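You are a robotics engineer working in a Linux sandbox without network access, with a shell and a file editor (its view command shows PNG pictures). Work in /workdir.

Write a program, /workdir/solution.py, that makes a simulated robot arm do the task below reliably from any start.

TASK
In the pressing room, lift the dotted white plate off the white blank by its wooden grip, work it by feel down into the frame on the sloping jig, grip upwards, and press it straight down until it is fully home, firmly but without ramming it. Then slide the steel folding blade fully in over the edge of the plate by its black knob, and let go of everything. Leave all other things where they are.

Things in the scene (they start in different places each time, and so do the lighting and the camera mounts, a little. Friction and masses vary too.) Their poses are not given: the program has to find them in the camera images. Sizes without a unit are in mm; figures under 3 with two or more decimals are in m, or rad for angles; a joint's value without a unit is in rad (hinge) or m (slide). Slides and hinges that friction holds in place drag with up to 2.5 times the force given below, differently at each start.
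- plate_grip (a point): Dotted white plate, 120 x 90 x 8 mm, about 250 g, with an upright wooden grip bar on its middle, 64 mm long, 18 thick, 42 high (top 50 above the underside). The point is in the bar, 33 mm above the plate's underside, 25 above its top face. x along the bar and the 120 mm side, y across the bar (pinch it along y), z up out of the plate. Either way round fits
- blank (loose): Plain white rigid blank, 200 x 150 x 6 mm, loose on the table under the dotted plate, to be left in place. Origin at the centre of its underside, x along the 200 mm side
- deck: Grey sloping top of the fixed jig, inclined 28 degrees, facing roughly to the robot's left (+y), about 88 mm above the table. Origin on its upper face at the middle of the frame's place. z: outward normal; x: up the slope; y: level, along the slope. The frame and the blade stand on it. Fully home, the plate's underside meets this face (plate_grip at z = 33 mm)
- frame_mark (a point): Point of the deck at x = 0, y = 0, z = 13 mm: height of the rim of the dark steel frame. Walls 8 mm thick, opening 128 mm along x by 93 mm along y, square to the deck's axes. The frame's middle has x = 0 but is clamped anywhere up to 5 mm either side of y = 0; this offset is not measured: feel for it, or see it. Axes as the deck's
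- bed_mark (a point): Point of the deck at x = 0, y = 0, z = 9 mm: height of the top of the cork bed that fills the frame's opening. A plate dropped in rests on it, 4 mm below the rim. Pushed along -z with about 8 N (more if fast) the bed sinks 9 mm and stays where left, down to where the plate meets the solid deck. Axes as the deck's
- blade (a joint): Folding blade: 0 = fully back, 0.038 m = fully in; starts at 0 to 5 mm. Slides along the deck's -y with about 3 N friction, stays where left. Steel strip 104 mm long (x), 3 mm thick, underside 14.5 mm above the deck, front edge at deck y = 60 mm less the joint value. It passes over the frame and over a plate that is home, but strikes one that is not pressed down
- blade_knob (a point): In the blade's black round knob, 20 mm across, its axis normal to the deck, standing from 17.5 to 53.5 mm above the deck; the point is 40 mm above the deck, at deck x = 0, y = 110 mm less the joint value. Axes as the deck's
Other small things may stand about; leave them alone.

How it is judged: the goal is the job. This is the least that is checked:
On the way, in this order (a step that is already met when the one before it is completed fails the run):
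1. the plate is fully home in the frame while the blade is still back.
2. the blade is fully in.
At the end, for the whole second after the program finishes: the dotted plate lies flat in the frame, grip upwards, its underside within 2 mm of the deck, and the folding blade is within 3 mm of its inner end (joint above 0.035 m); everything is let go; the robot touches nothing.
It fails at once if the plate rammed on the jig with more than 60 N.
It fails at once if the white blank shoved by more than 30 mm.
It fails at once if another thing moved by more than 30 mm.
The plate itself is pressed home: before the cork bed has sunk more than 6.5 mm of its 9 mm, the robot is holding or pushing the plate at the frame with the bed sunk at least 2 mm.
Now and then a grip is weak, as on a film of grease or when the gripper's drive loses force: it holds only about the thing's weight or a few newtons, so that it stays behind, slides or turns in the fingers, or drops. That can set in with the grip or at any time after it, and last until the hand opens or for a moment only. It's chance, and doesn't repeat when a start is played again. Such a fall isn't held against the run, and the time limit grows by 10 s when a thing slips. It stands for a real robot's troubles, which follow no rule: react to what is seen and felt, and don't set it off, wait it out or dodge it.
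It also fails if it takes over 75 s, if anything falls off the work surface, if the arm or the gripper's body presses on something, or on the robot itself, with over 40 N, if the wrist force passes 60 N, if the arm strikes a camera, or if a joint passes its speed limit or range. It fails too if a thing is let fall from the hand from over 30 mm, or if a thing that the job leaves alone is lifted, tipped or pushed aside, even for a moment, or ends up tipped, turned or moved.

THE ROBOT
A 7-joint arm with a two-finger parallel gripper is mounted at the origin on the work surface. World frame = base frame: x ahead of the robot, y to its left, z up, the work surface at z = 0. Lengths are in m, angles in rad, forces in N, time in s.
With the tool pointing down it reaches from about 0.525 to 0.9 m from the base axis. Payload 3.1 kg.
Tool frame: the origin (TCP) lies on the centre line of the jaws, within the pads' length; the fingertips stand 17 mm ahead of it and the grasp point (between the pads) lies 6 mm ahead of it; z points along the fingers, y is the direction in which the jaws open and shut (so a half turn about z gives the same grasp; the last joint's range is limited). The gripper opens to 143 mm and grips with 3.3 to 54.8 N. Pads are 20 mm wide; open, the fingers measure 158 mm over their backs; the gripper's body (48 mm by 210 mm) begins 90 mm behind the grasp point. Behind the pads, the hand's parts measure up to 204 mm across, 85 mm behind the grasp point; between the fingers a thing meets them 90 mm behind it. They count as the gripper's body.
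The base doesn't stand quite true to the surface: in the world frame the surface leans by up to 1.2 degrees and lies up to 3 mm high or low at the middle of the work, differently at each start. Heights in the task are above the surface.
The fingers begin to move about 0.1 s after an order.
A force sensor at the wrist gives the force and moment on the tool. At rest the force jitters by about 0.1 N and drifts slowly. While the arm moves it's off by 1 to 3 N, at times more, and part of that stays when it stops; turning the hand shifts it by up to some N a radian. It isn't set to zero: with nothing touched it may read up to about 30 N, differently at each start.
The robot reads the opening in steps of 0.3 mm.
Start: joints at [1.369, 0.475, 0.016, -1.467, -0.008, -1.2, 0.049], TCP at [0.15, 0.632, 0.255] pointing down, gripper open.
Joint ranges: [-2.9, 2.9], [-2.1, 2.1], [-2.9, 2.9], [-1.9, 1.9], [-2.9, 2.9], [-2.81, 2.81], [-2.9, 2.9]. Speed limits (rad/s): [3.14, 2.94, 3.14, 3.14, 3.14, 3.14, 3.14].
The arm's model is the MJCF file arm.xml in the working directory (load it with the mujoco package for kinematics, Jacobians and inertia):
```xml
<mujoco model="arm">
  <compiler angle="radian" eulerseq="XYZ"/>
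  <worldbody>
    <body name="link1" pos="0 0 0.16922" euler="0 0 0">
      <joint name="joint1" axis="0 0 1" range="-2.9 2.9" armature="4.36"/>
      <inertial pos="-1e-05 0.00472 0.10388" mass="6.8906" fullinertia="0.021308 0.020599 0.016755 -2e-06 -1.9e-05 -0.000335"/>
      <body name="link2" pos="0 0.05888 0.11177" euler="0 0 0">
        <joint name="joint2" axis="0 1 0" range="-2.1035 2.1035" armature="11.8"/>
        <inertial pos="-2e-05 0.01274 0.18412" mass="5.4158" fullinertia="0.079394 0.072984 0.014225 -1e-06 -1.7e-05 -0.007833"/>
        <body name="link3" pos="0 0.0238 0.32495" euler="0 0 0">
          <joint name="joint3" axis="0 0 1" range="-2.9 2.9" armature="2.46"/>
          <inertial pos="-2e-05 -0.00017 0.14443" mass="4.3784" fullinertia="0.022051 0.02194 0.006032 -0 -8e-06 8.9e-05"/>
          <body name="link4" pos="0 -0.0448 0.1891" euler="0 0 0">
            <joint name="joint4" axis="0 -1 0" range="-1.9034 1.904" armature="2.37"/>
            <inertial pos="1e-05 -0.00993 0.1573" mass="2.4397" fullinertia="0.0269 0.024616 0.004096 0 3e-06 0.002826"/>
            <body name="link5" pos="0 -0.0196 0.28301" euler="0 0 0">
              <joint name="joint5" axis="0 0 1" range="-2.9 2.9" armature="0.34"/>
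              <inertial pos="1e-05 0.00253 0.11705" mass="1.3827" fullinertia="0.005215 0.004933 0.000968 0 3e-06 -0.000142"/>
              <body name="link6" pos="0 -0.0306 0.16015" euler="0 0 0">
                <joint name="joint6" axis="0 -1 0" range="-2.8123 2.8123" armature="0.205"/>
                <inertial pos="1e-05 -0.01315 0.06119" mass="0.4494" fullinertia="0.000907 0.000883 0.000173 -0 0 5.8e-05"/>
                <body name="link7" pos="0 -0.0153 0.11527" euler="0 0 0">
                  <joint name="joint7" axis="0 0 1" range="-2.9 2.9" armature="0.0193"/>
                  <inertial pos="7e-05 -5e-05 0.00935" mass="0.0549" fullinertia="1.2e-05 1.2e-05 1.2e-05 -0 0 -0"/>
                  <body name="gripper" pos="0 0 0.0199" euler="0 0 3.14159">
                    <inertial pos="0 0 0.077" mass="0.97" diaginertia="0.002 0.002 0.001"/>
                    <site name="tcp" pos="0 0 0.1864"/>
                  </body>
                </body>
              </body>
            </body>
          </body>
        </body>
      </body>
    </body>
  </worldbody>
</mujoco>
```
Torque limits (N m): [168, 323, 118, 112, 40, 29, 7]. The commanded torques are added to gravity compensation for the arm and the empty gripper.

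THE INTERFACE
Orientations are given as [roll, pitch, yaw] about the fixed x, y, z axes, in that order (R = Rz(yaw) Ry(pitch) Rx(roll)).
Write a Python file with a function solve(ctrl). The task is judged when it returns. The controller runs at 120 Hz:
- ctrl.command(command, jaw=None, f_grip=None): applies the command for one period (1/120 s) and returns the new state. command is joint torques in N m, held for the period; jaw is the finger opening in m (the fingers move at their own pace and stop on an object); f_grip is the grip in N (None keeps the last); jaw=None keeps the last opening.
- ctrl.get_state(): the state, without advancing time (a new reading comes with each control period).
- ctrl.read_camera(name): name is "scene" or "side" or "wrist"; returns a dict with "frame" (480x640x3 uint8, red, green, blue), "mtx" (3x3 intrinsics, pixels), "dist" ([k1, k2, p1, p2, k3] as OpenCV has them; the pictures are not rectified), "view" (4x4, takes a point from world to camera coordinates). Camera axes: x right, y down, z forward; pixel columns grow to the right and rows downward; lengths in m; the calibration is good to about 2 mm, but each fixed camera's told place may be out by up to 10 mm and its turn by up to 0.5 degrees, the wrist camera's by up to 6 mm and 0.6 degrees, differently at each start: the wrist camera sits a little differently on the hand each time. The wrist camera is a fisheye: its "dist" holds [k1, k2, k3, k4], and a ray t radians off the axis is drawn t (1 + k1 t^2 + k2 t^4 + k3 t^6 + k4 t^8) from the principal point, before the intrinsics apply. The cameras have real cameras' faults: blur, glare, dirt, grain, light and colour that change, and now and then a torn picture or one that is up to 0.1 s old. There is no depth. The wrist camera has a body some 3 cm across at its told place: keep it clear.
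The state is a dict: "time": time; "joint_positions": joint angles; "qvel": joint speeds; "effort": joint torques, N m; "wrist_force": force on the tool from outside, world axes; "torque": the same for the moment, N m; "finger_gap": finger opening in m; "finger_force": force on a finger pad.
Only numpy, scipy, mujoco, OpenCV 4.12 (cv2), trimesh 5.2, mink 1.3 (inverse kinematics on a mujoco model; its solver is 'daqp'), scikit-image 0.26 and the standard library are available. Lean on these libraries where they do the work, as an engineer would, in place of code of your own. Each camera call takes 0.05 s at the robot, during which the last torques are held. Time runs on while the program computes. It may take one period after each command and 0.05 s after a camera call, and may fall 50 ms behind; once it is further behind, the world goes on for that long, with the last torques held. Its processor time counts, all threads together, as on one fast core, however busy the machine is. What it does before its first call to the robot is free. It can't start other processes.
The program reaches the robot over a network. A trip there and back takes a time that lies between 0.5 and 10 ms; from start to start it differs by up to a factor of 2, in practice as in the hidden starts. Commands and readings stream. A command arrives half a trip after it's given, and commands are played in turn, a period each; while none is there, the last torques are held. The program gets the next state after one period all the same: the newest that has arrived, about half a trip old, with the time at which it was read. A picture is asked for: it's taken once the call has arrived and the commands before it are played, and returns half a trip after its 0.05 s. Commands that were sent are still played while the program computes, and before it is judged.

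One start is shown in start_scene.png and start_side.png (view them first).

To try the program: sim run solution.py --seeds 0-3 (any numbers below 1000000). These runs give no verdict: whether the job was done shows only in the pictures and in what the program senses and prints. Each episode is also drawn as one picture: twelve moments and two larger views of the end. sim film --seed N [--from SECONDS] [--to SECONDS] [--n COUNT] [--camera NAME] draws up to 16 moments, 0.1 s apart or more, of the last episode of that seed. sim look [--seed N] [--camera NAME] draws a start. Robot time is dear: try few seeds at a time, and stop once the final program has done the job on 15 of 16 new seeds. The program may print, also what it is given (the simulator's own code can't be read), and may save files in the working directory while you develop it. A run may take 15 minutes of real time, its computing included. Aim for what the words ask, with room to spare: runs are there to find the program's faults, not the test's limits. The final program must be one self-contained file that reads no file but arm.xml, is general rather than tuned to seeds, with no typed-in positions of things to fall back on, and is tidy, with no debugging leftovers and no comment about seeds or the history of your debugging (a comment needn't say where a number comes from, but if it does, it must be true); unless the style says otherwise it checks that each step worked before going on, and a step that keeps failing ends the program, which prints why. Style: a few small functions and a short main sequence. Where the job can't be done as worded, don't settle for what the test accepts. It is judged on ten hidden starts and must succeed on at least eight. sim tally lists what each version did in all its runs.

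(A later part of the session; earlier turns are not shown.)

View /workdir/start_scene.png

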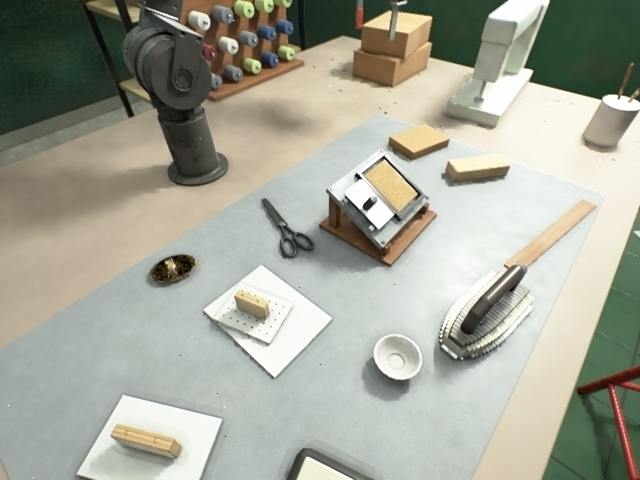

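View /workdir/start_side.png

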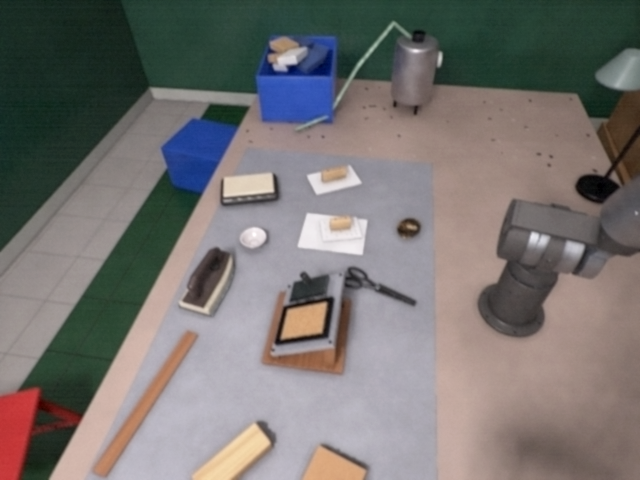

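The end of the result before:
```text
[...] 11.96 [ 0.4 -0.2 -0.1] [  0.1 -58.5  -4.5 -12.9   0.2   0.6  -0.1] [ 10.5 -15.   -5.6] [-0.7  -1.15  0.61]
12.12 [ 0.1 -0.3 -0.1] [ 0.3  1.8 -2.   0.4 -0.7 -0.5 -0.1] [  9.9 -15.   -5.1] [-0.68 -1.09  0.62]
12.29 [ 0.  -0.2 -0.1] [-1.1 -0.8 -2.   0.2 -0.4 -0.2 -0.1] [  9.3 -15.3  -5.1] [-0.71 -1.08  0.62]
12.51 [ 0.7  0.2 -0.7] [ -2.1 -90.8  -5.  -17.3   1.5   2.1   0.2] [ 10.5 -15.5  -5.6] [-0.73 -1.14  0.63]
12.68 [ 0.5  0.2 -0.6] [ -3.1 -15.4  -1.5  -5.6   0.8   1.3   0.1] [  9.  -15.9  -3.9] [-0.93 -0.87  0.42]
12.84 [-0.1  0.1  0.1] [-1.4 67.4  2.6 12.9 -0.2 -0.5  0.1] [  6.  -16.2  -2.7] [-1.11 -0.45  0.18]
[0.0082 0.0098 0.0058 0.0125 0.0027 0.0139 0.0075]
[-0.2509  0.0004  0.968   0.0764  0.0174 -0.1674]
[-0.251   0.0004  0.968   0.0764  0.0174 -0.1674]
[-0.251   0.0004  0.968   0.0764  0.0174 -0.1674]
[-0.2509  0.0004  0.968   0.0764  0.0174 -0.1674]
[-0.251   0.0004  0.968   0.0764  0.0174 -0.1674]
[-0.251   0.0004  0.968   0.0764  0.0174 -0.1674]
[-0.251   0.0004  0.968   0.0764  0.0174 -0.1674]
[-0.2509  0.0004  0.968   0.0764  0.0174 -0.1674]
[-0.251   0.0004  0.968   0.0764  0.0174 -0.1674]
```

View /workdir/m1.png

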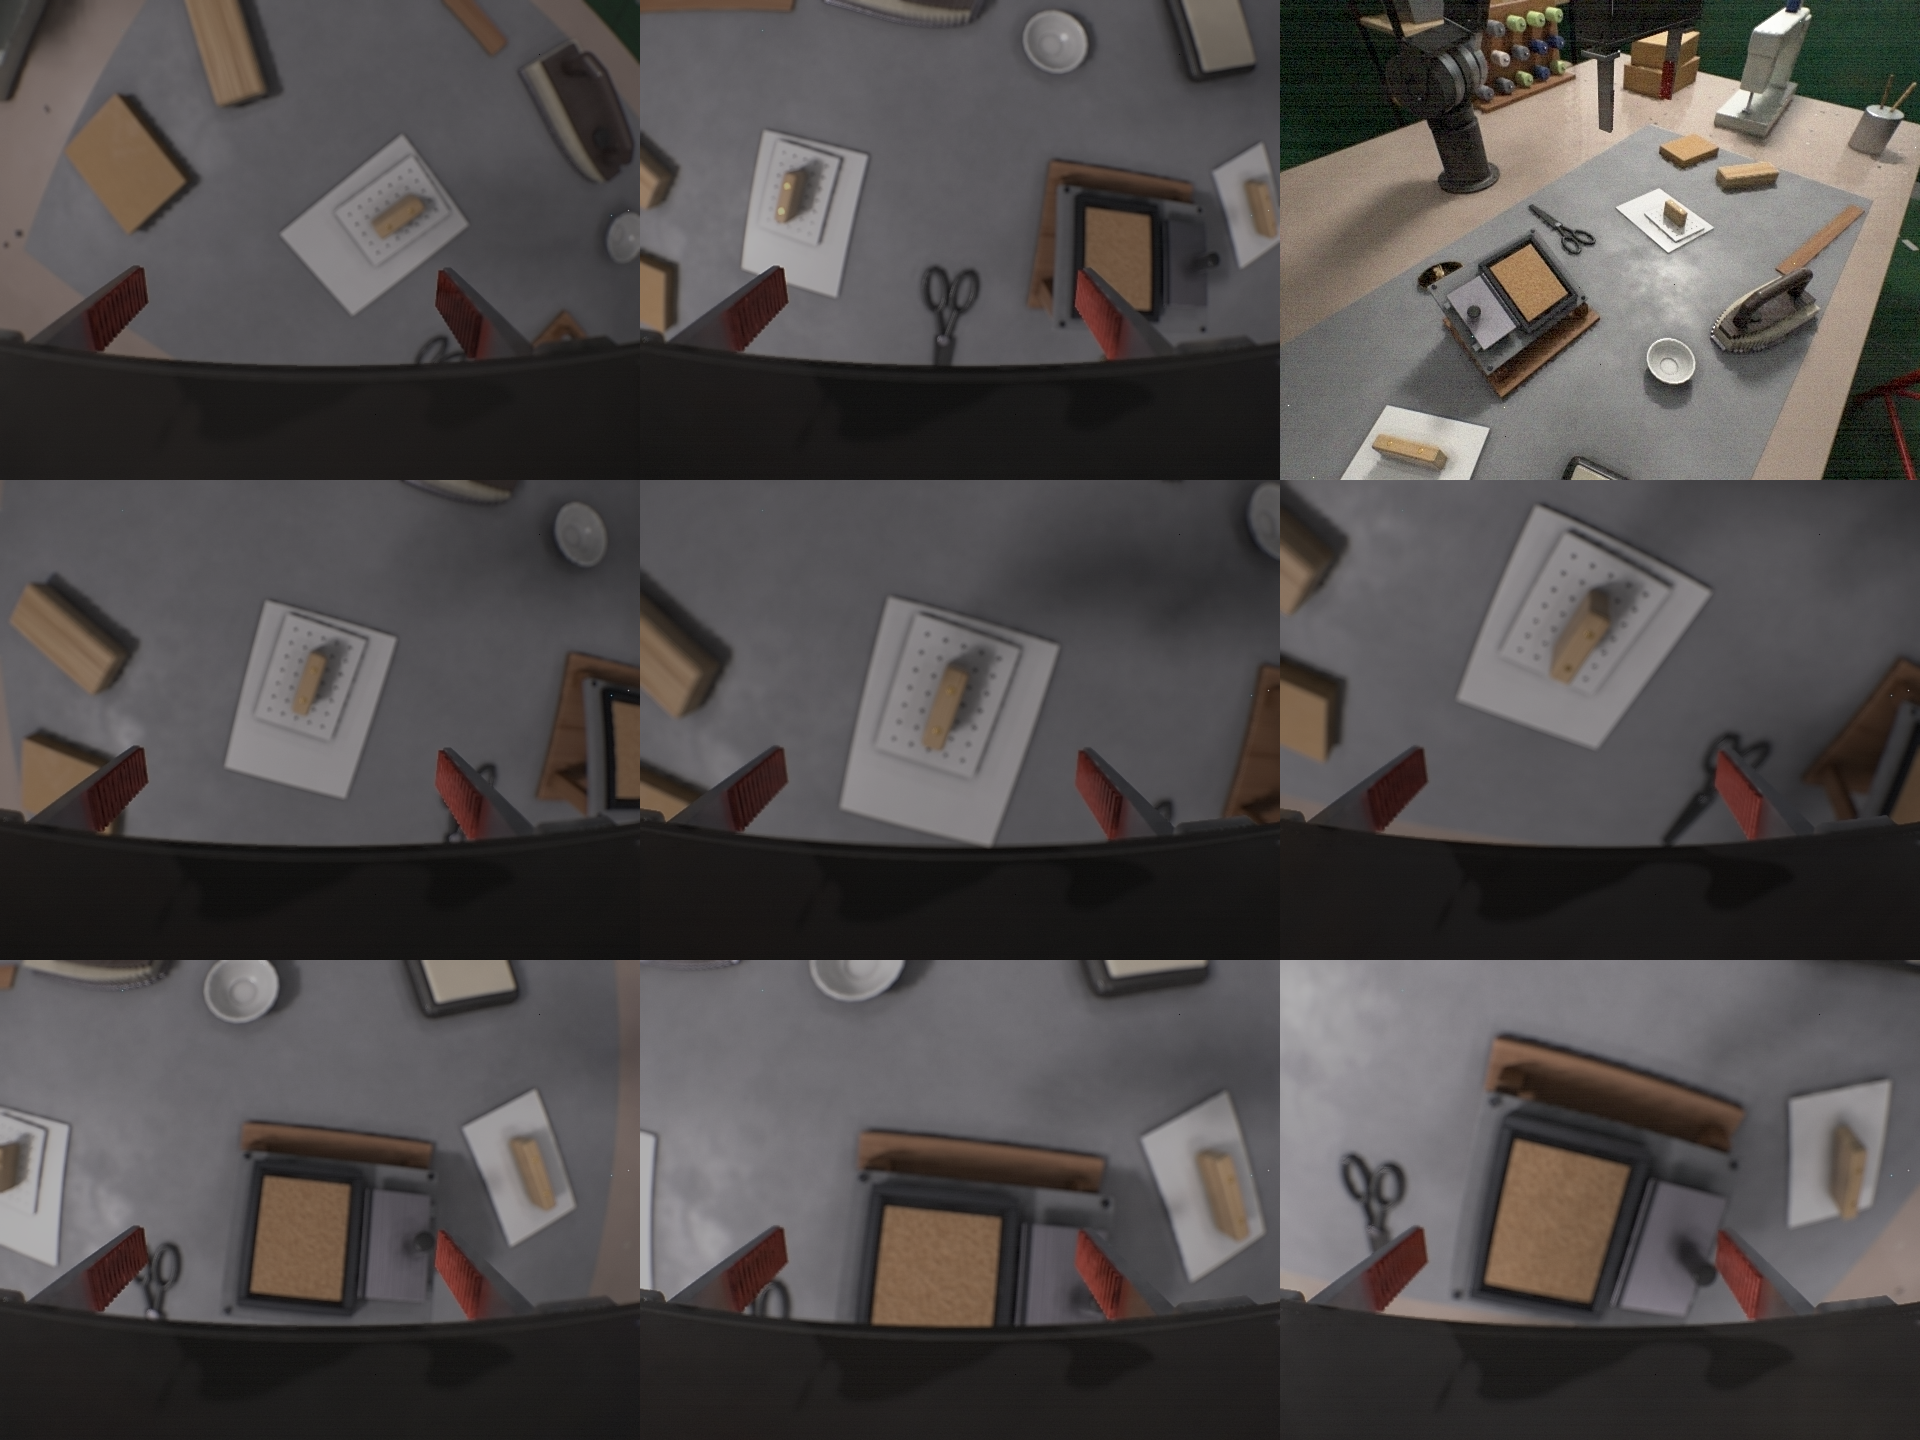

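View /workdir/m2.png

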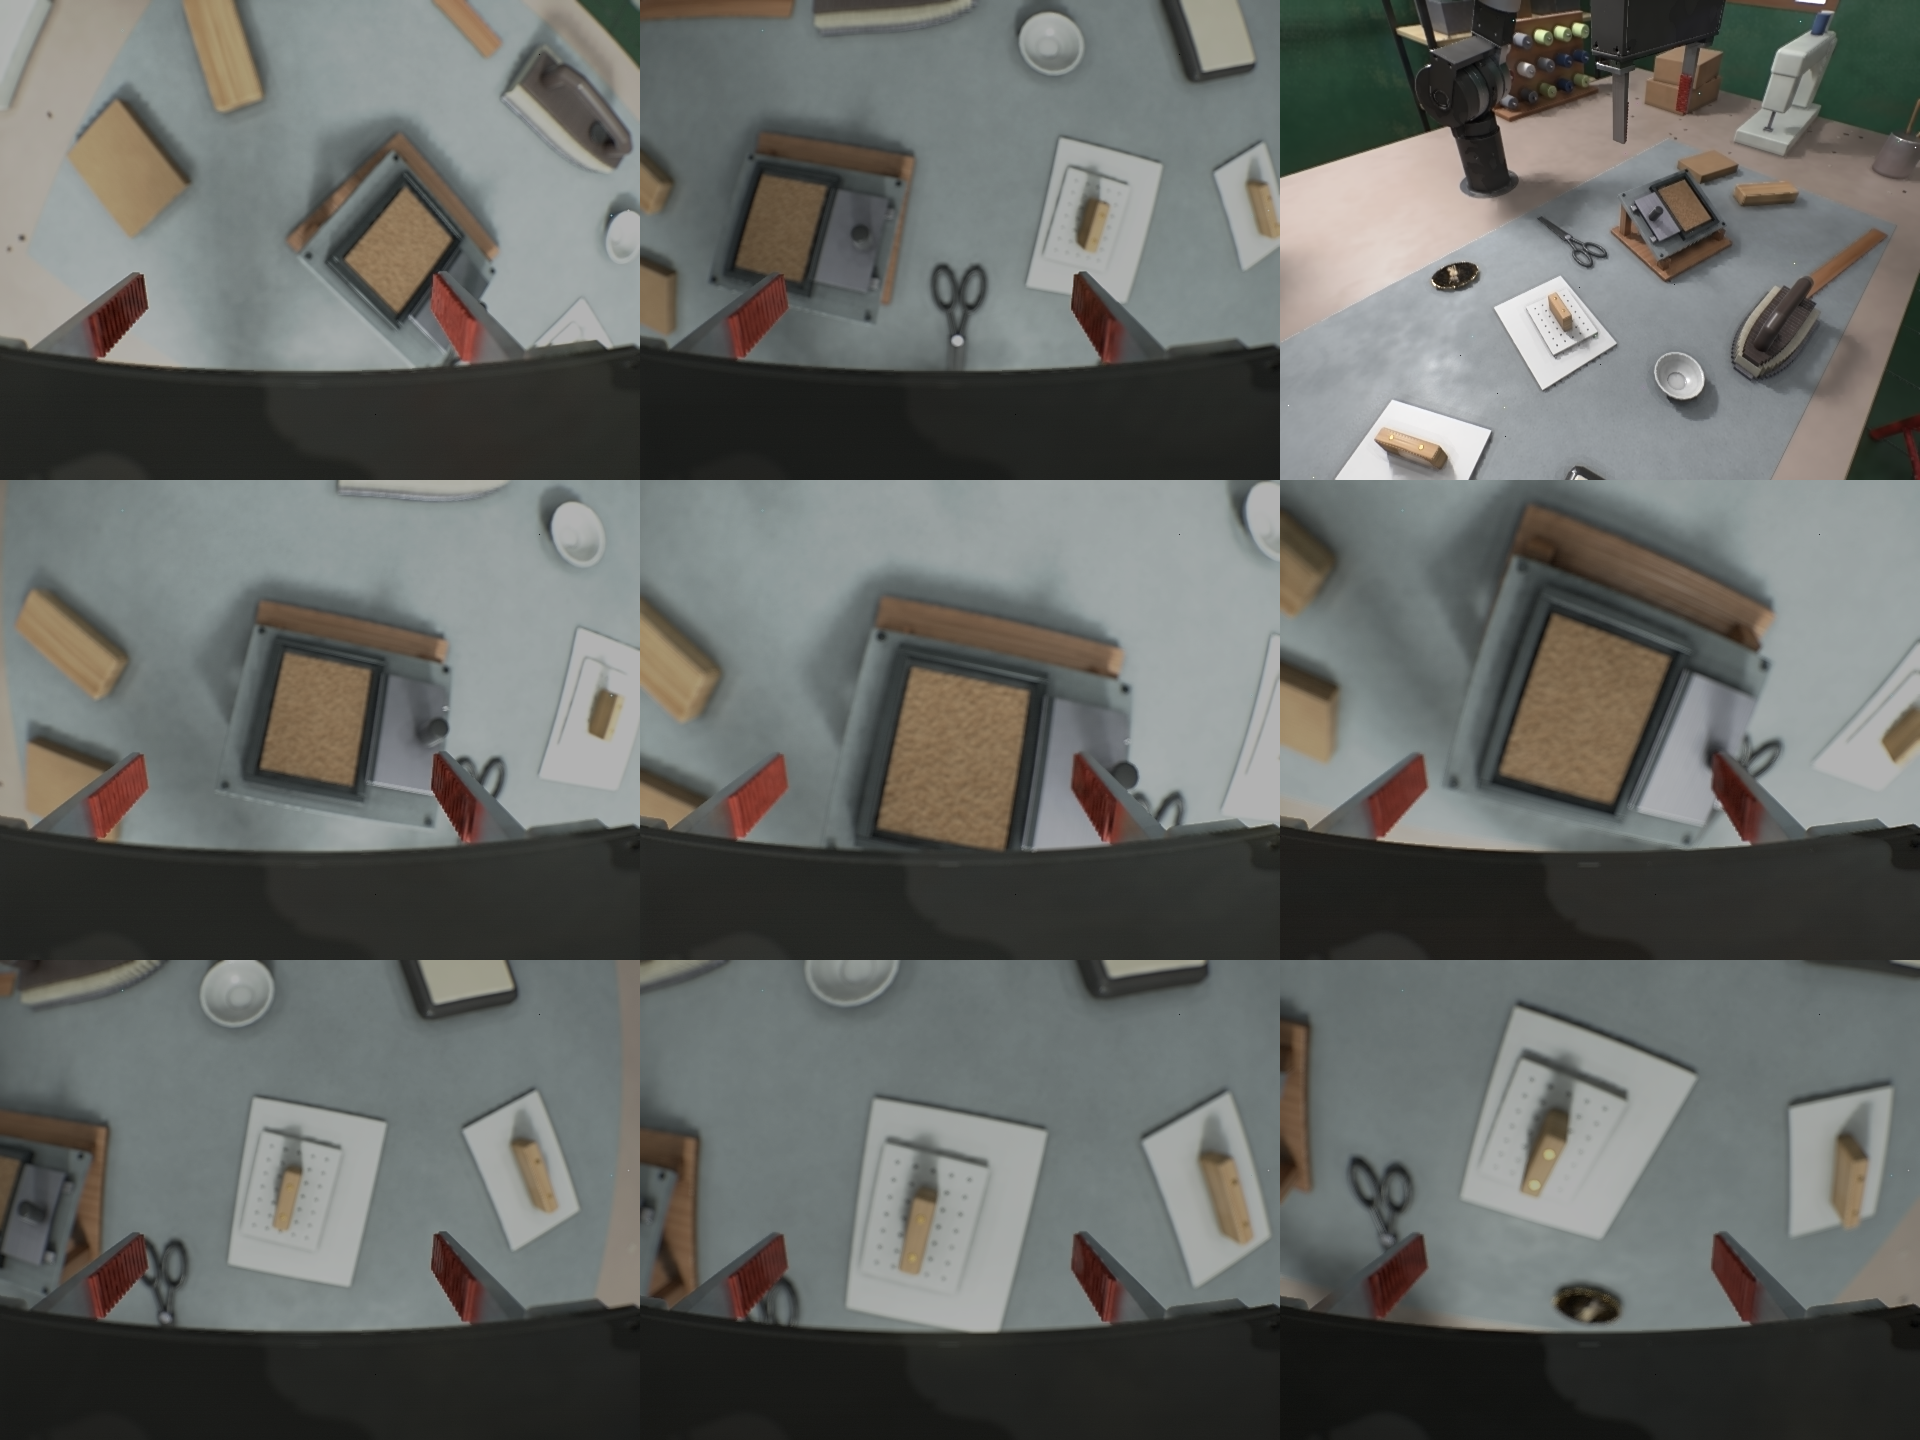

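```bash
cd /workdir; cat > t1.py <<'E'
import pickle,cv2,numpy as np
exec(open('arm_part.py').read())
def project(p,P):
    c=P@p['view'][:3,:3].T+p['view'][:3,3]
    return cv2.fisheye.projectPoints(c.reshape(-1,1,3),np.zeros(3),np.zeros(3),p['mtx'],p['dist'])[0].reshape(P.shape[:-1]+(2,))
def rect(p,T,h,res):
    g=np.arange(-h,h,res);X,Y=np.meshgrid(g,-g);P=np.dstack([X,Y,0*X])@T[:3,:3].T+T[:3,3]
    return cv2.remap(p['frame'][:,:,::-1],project(p,P).astype('f4'),None,cv2.INTER_CUBIC)
d1=pickle.load(open('data/c1.pkl','rb'))['pics'];d2=pickle.load(open('data/c2.pkl','rb'))['pics']
a=rect(d1[8],pose((.575,.2,.014),(0,0,-.25)),.1,.00025)
b=rect(d2[11],pose((.54,-.19,.014),(0,0,-.15)),.1,.00025)
c=rect(d2[9],pose((.54,.2,.097),(0,0,-.17))@pose(rotvec=(0,.489,0)),.14,.00035)
d=rect(d1[12],pose((.53,-.2,.097),(0,0,-.06))@pose(rotvec=(0,.489,0)),.14,.00035)
cv2.imwrite('m.png',np.vstack([np.hstack([a,b]),np.hstack([c[:800,:800],d[:800,:800]])]))
E
python t1.py
```

View /workdir/m.png

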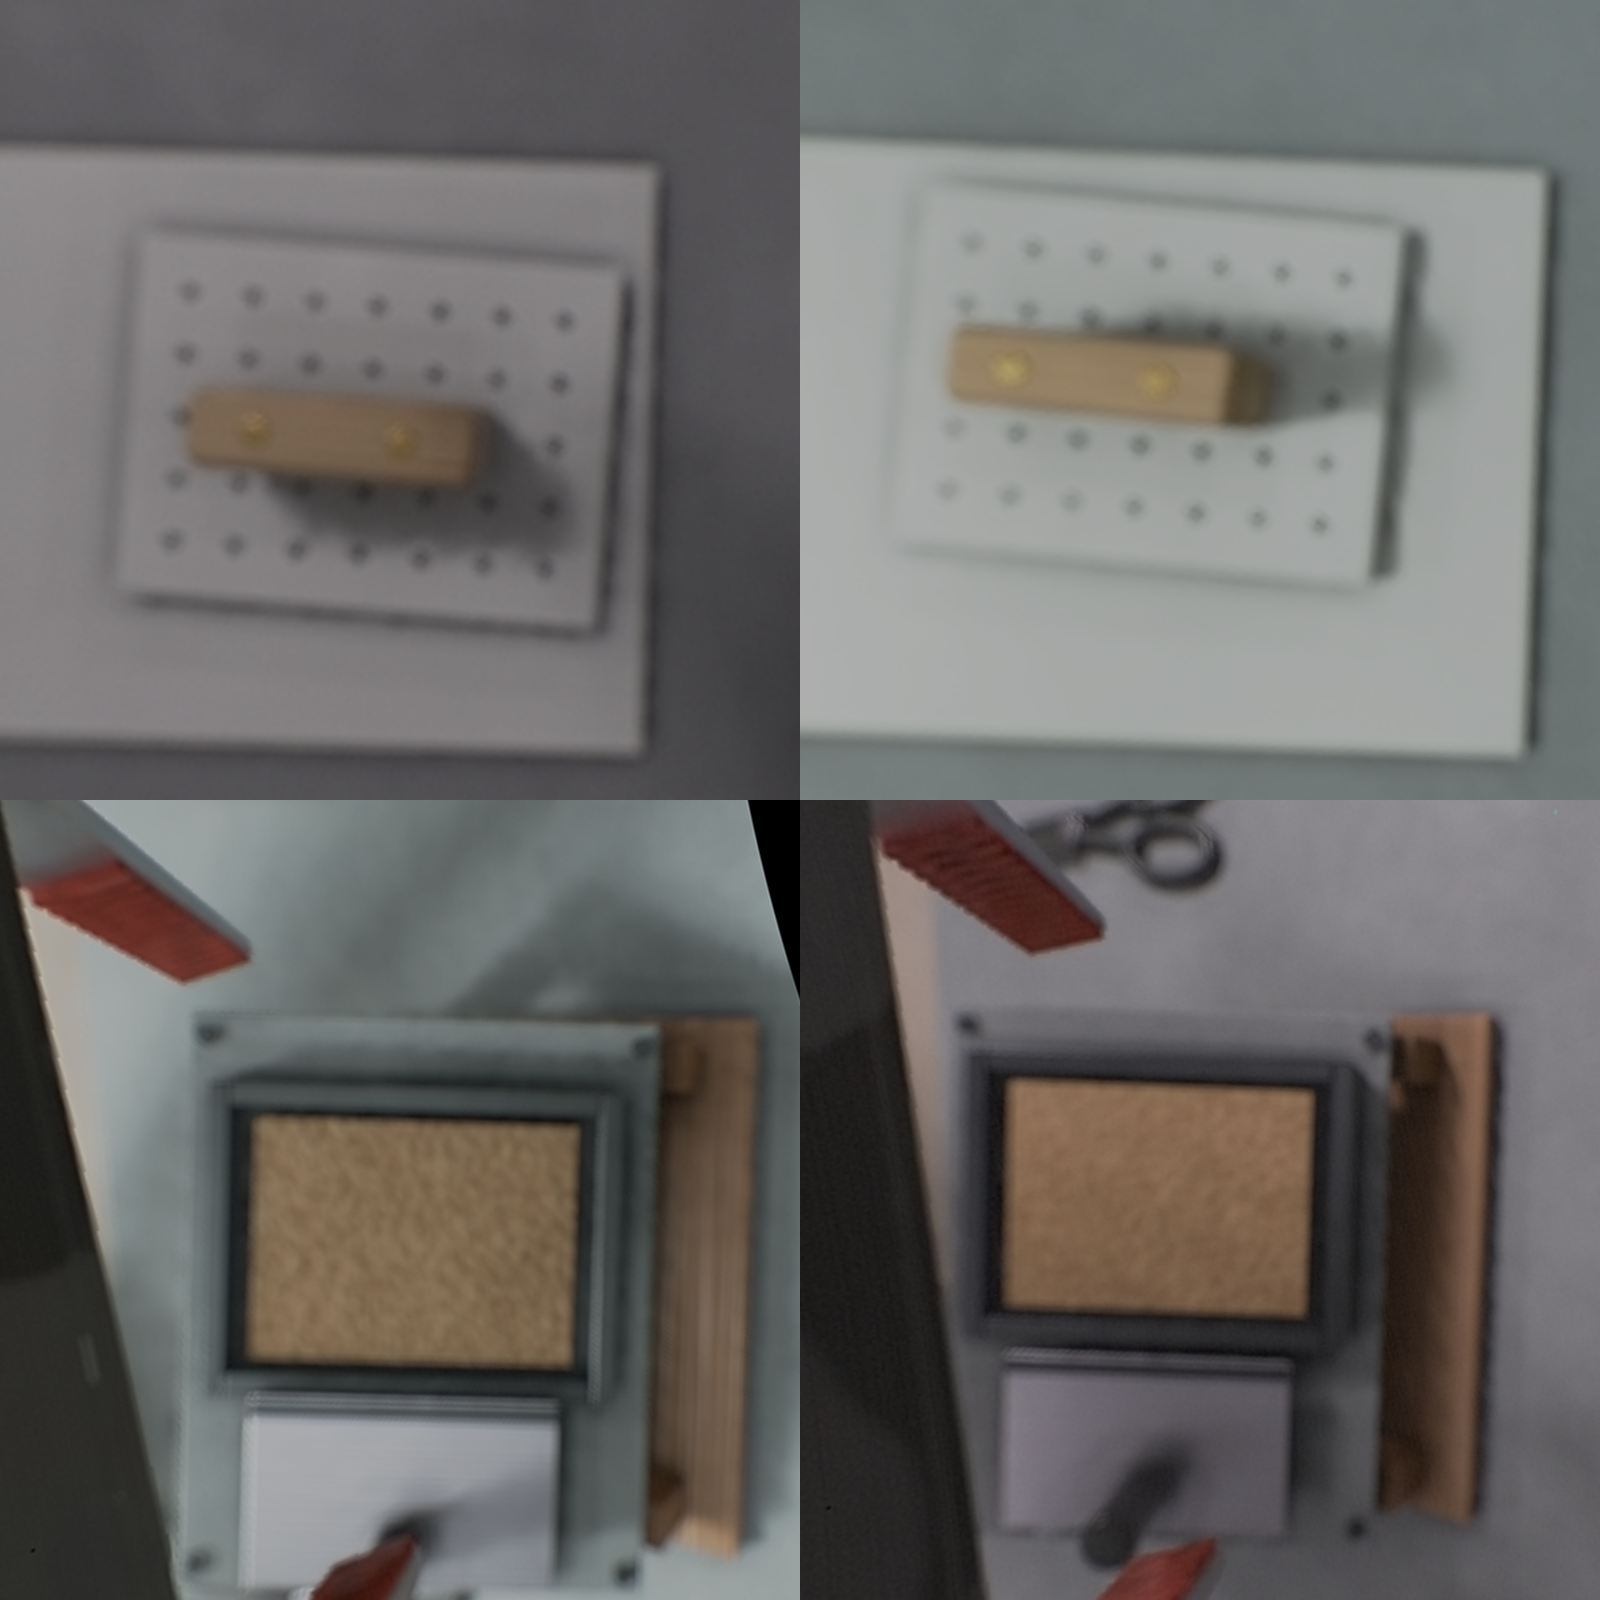

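```bash
cd /workdir; cat > vis_part.py <<'E'
from scipy.optimize import least_squares

SLOPE = np.radians(28)
BED_HEIGHT = 0.096
PITCH = 0.0156
CORK = np.array([0.114, 0.084])
GRID = np.array([(i, j) for i in range(-4, 5) for j in range(-3, 4) if j or abs(i) > 2])
ON_PLATE = (abs(GRID) <= (3, 2)).all(1)
DOTS = np.c_[GRID[ON_PLATE] * PITCH, np.zeros(ON_PLATE.sum())]
CORNERS = np.c_[np.array([(1, 1), (-1, 1), (-1, -1), (1, -1)]) * CORK / 2, np.zeros(4)]
inv = np.linalg.inv

def apply(T, points):
    return points @ T[:3, :3].T + T[:3, 3]

def nudge(T, x):
    return T @ pose(x[:3], x[3:6])

class Shot:
    def __init__(self, frame, mtx, dist, tcp, mount):
        self.rgb, self.mtx, self.dist, self.tcp, self.mount = frame.astype(np.float32), mtx, dist, tcp, mount

    def project(self, points, mount=None):
        local = apply(inv(self.tcp @ (self.mount if mount is None else mount)), points)
        return cv2.fisheye.projectPoints(local.reshape(-1, 1, 3), np.zeros(3), np.zeros(3), self.mtx, self.dist)[0][:, 0]

    def on_plane(self, pixels, T):
        camera = inv(T) @ self.tcp @ self.mount
        xy = cv2.fisheye.undistortPoints(np.reshape(pixels, (-1, 1, 2)).astype(float), self.mtx, self.dist)[:, 0]
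        rays = np.c_[xy, np.ones(len(xy))] @ camera[:3, :3].T
        return camera[:3, 3] - rays * (camera[2, 3] / rays[:, 2:])

    def flatten(self, T, half):
        """Picture of the xy plane of T, 1 mm a pixel, with T's origin at (half, half)."""
        to_camera = inv(self.tcp @ self.mount) @ T
        H = to_camera[:3, [0, 1, 3]] @ [[1e-3, 0, -half * 1e-3], [0, 1e-3, -half * 1e-3], [0, 0, 1]]
        maps = cv2.fisheye.initUndistortRectifyMap(self.mtx, self.dist, np.eye(3), inv(H), (2 * half + 1,) * 2, cv2.CV_32FC1)
        return cv2.remap(self.rgb, *maps, cv2.INTER_LINEAR, borderMode=cv2.BORDER_REPLICATE)

def tan_blobs(shot):
    """Outlines of wood- or cork-coloured patches, each with the brightness of its surround relative to its own."""
    log = np.log(cv2.GaussianBlur(shot.rgb, (0, 0), 1.0) + 8)
    lit = log[..., 1] > np.percentile(log[..., 1], 40)
    log -= np.median((log - log[..., 1:2])[lit][::7], axis=0)
    warmth, redness = log[..., 0] - log[..., 2], log[..., 0] - log[..., 1]
    for level in (0.15, 0.25, 0.35):
        mask = ((warmth > level) & (redness < 0.75 * warmth)).astype(np.uint8)
        mask = cv2.morphologyEx(mask, cv2.MORPH_OPEN, np.ones((5, 5), np.uint8))
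        for outline in cv2.findContours(mask, cv2.RETR_EXTERNAL, cv2.CHAIN_APPROX_NONE)[0]:
            if cv2.contourArea(outline) > 200:
                inside = cv2.drawContours(np.zeros_like(mask), [outline], 0, 1, -1)
                ring = cv2.drawContours(np.zeros_like(mask), [outline], 0, 1, 11) > inside
                yield outline[:, 0].astype(float), np.median(log[ring, 1]) - np.median(log[inside > 0, 1])

def sloped(x, y, heading, z=BED_HEIGHT):
    return pose((x, y, z), (0, 0, heading)) @ pose(rotvec=(0, SLOPE, 0))

def spot_bed(shot):
    """Rough pose of the cork: the tan patch with a dark surround that fits its size on a 28 degree slope."""
    best, best_error = None, 4.0
    for outline, surround in tan_blobs(shot):
        quad = cv2.approxPolyN(cv2.convexHull(outline.astype(np.float32)), 4).reshape(-1, 2)
        if surround > -0.25 or len(quad) != 4:
            continue
        level = shot.on_plane(quad, pose((0, 0, BED_HEIGHT)))
        if cv2.contourArea(level[:, :2].astype(np.float32), True) < 0:
            quad, level = quad[::-1], level[::-1]
        for k in range(4):
            along = level[k] - level[(k + 1) % 4]
            seen = np.roll(quad, -k, axis=0)
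            fit = least_squares(lambda p: np.r_[(shot.project(apply(sloped(*p), CORNERS)) - seen).ravel(), (p[3] - BED_HEIGHT) / 0.003],
                                [*level.mean(0)[:2], np.arctan2(along[1], along[0]), BED_HEIGHT], max_nfev=6)
            error = np.sqrt(np.mean(fit.fun**2))
            if error < best_error:
                best, best_error = sloped(*fit.x), error
    return best

def bed_corners(shot, bed):
    """(model points, pixels) of the cork's corners, from lines fitted to its edges; None if an edge is unclear."""
    half, lines = 90, []
    flat = cv2.GaussianBlur(shot.flatten(bed, half), (0, 0), 0.8)
    tan = 1.5 * flat[..., 0] - flat[..., 2]
    for a, b in zip(CORNERS[:, :2] * 1e3, np.roll(CORNERS[:, :2], -1, axis=0) * 1e3):
        outward = (a + b) / np.linalg.norm(a + b)
        samples = np.linspace(0.9 * a + 0.1 * b, 0.1 * a + 0.9 * b, 30)[:, None] + np.arange(-10, 10, 0.25)[:, None] * outward
        profiles = cv2.remap(tan, (samples + half).astype(np.float32), None, cv2.INTER_CUBIC)
        steepest = cv2.GaussianBlur(np.gradient(profiles, axis=1), (0, 0), 2, sigmaY=0.5).argmin(1)
        edge = samples[np.arange(30), steepest]
        dx, dy, x, y = cv2.fitLine(edge.astype(np.float32), cv2.DIST_WELSCH, 1.0, 0.01, 0.001).ravel()
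        lines.append(np.cross([x, y, 1], [x + dx, y + dy, 1]))
        if np.mean(abs(np.c_[edge, np.ones(30)] @ lines[-1]) < 0.8) < 0.7:
            return None
    corners = np.cross(np.roll(lines, 1, axis=0), lines)
    return CORNERS, shot.project(apply(bed, np.c_[corners[:, :2] / corners[:, 2:] * 1e-3, np.zeros(4)]))

def dot_map(shot, T, half):
    """How much each place in T's plane looks like a small dark spot: the lesser curvature of the brightness."""
    log = cv2.GaussianBlur(np.log(shot.flatten(T, half).mean(2) + 8), (0, 0), 1.5)
    xx, yy, xy = (cv2.Sobel(log, -1, *order, scale=0.25) for order in ((2, 0), (0, 2), (1, 1)))
    return (xx + yy) / 2 - np.hypot((xx - yy) / 2, xy)

def match_grid(shot, T, turns):
    """Best place of the dot grid in T's plane within 35 mm of its origin, as (share of dots matched, pose)."""
    spots = cv2.dilate(np.clip(dot_map(shot, T, 120) / 0.003, 0, 1), np.ones((3, 3)))
    results = []
    for turn in turns:
        offsets = np.rint(apply(pose(rotvec=(0, 0, turn)), np.c_[GRID * PITCH * 1e3, np.zeros(len(GRID))])[:, :2]).astype(int) + 85
        score = sum((1 if on else -0.7) * spots[y:y + 71, x:x + 71] for (x, y), on in zip(offsets, ON_PLATE))
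        _, top, _, (x, y) = cv2.minMaxLoc(cv2.GaussianBlur(score, (3, 3), 0))
        results.append((top / len(DOTS), T @ pose(((x - 35) * 1e-3, (y - 35) * 1e-3, 0), (0, 0, turn))))
    return max(results, key=lambda result: result[0])

def plate_dots(shot, plate):
    """(model points, pixels) of the dots found within 4 mm of where they are expected."""
    spots, model, found = dot_map(shot, plate, 60), [], []
    for dot in DOTS:
        x, y = np.rint(dot[:2] * 1e3).astype(int) + 60
        _, top, _, (i, j) = cv2.minMaxLoc(spots[y - 4:y + 5, x - 4:x + 5])
        if top > 0.002 and 0 < i < 8 and 0 < j < 8:
            x, y = x + i - 4, y + j - 4
            m = cv2.moments(np.maximum(spots[y - 2:y + 3, x - 2:x + 3] - 0.4 * top, 0))
            model.append(dot)
            found.append((x - 62 + m["m10"] / m["m00"], y - 62 + m["m01"] / m["m00"], 0))
    return (np.array(model), shot.project(apply(plate, np.array(found) * 1e-3))) if len(model) >= 10 else None

def fit_plate(shot, guess, turns=(-0.05, 0, 0.05)):
    """Pose of the plate's top face from its dots in one picture, or None."""
    plate = match_grid(shot, guess, turns)[1]
    for _ in range(3):
        seen = plate_dots(shot, plate)
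        if seen is None:
            return None
        misfit = lambda x: shot.project(apply(nudge(plate, x), seen[0])) - seen[1]
        x = least_squares(lambda x: misfit(x).ravel(), np.zeros(6), loss="soft_l1", f_scale=0.4, x_scale=[1, 1, 1, 10, 10, 10], max_nfev=10).x
        good, plate = np.sum(np.linalg.norm(misfit(x), axis=1) < 1.0), nudge(plate, x)
    return plate if good >= 12 else None

ANY_TURN = np.radians(np.arange(-90, 90, 3))

def spot_plates(shot, planes):
    """Places where the plate may lie, as (score, pose): grip-sized tan patches with a light surround."""
    places, tried = [], []
    for outline, surround in tan_blobs(shot):
        middle = outline.mean(0)
        size = max(cv2.minAreaRect(shot.on_plane(outline, pose((0, 0, 0.05)))[:, :2].astype(np.float32))[1])
        if surround < -0.05 or not 0.045 < size < 0.13 or any(np.linalg.norm(middle - m) < 12 for m in tried):
            continue
        tried.append(middle)
        for plane in planes:
            foot = shot.on_plane(middle, plane @ pose((0, 0, 0.025)))[0]
            places.append(match_grid(shot, plane @ pose(foot), ANY_TURN))
    return sorted(places, key=lambda place: -place[0])
E
cat > t2.py <<'E'
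import pickle,time
exec(open('arm_part.py').read());exec(open('vis_part.py').read())
np.set_printoptions(precision=4,suppress=True,linewidth=170)
def f(T): return None if T is None else np.r_[T[:3,3]*1e3,Rotation.from_matrix(T[:3,:3]).as_euler('xyz',degrees=True)].round(1)
for k in (1,2):
    for i,p in enumerate(pickle.load(open(f'data/c{k}.pkl','rb'))['pics']):
        if p['name']!='wrist':continue
        s=Shot(p['frame'],p['mtx'],p['dist'],p['tcp'],inv(p['tcp'])@inv(p['view']))
        t=time.time();b=spot_bed(s);t1=time.time();pl=spot_plates(s,[pose((0,0,.014))]);t2=time.time()
        print(k,i,'bed',f(b),b is not None and bed_corners(s,b) is not None,round(t1-t,2),round(t2-t1,2))
        for sc,T in pl: t=time.time();print('     ',round(sc,2),f(T),f(fit_plate(s,T)),round(time.time()-t,2))
E
python t2.py
```

```text
1 2 bed None False 0.04 0.03
1 3 bed None False 0.09 0.11
      0.72 [564.1 198.   14.    0.    0.  -18. ] [565.7 196.7  12.    1.9   1.2 -18.9] 0.03
      0.31 [ 558.1 -133.4   14.     0.     0.   -57. ] None 0.01
      0.17 [813.6 249.3  14.    0.    0.  -72. ] None 0.01
1 4 bed None False 0.13 0.12
      0.58 [566.  196.4  14.    0.    0.  -18. ] [566.4 196.7  11.1  -0.1  -0.  -18.8] 0.02
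      0.33 [787.3   3.8  14.    0.    0.   84. ] None 0.01
      0.21 [ 554.5 -489.2   14.     0.     0.    15. ] None 0.01
1 7 bed None False 0.12 0.09
      0.8 [566.4 193.5  14.    0.    0.  -18. ] [565.2 194.6  11.5   2.    1.9 -18.9] 0.03
      0.27 [784.4  -3.4  14.    0.    0.   78. ] None 0.01
1 8 bed None False 0.09 0.06
      0.82 [565.8 193.8  14.    0.    0.  -18. ] [565.2 194.5  12.8   1.2   1.1 -18.8] 0.02
1 9 bed None False 0.13 0.06
      0.72 [565.6 195.1  14.    0.    0.  -21. ] [563.3 194.8  11.    1.    1.1 -18.9] 0.02
1 10 bed [ 505.5 -200.5  102.3   -0.    28.    -6. ] True 0.08 0.12
      0.33 [588.  152.1  14.    0.    0.  -15. ] None 0.01
      0.23 [ 556.3 -496.3   14.     0.     0.    24. ] None 0.01
      0.12 [ 767.  -574.7   14.     0.     0.     0. ] None 0.01
1 11 bed None False 0.09 0.09
      0.38 [282.7  47.4  14.    0.    0.   84. ] None 0.02
      0.22 [ 530.  -447.9   14.     0.     0.   -60. ] None 0.01
1 12 bed [ 510.5 -198.1   98.5   -0.    28.    -6.6] True 0.08 0.09
      0.28 [ 347.8 -493.    14.     0.     0.    24. ] None 0.01
      0.22 [ 563.2 -485.    14.     0.     0.    30. ] None 0.01
2 2 bed None False 0.02 0.05
      0.27 [-65.1 454.1  14.    0.    0.   -9. ] None 0.02
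2 3 bed [543.1 185.8  97.6  -0.   28.  -11.6] True 0.09 0.11
      0.27 [404.4  10.   14.    0.    0.    3. ] None 0.01
      0.16 [816.2 263.7  14.    0.    0.   69. ] None 0.01
2 4 bed [541.5 185.8  97.8   0.   28.  -13. ] True 0.11 0.19
      0.68 [ 526.3 -183.7   14.     0.     0.   -15. ] [ 527.  -185.1    9.     0.4    0.5  -14.1] 0.02
      0.38 [ 400.8 -205.    14.     0.     0.     6. ] None 0.02
      0.31 [504.2  88.7  14.    0.    0.   -3. ] None 0.01
      0.2 [442.1 455.8  14.    0.    0.   21. ] None 0.01
      0.19 [ 544.6 -471.2   14.     0.     0.    48. ] None 0.01
2 7 bed [542.8 184.9  97.3   0.   28.  -11.4] True 0.15 0.07
      0.3 [ 541.6 -195.9   14.     0.     0.   -15. ] None 0.01
2 8 bed [543.  184.6  97.1   0.   28.  -11.6] True 0.15 0.03
2 9 bed [547.5 186.1 101.8   0.   28.  -11.7] True 0.08 0.06
      0.21 [ 532.9 -201.4   14.     0.     0.   -18. ] None 0.01
2 10 bed None False 0.08 0.09
      0.89 [ 527.2 -184.4   14.     0.     0.   -15. ] [ 526.  -183.3    9.5    0.     1.1  -14.2] 0.02
      0.2 [ 547.6 -468.4   14.     0.     0.    15. ] None 0.01
2 11 bed None False 0.04 0.07
      0.87 [ 527.2 -183.7   14.     0.     0.   -12. ] [ 526.2 -183.7   10.5   -0.4    1.4  -14. ] 0.02
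      0.21 [ 548.3 -484.8   14.     0.     0.    69. ] None 0.01
2 12 bed None False 0.06 0.1
      0.64 [ 524.  -183.3   14.     0.     0.   -15. ] [ 523.9 -183.8   11.9   -0.     1.5  -14.2] 0.02
      0.47 [ 295.1 -254.2   14.     0.     0.    45. ] None 0.02
      0.17 [ 585.2 -441.5   14.     0.     0.    36. ] None 0.01
```

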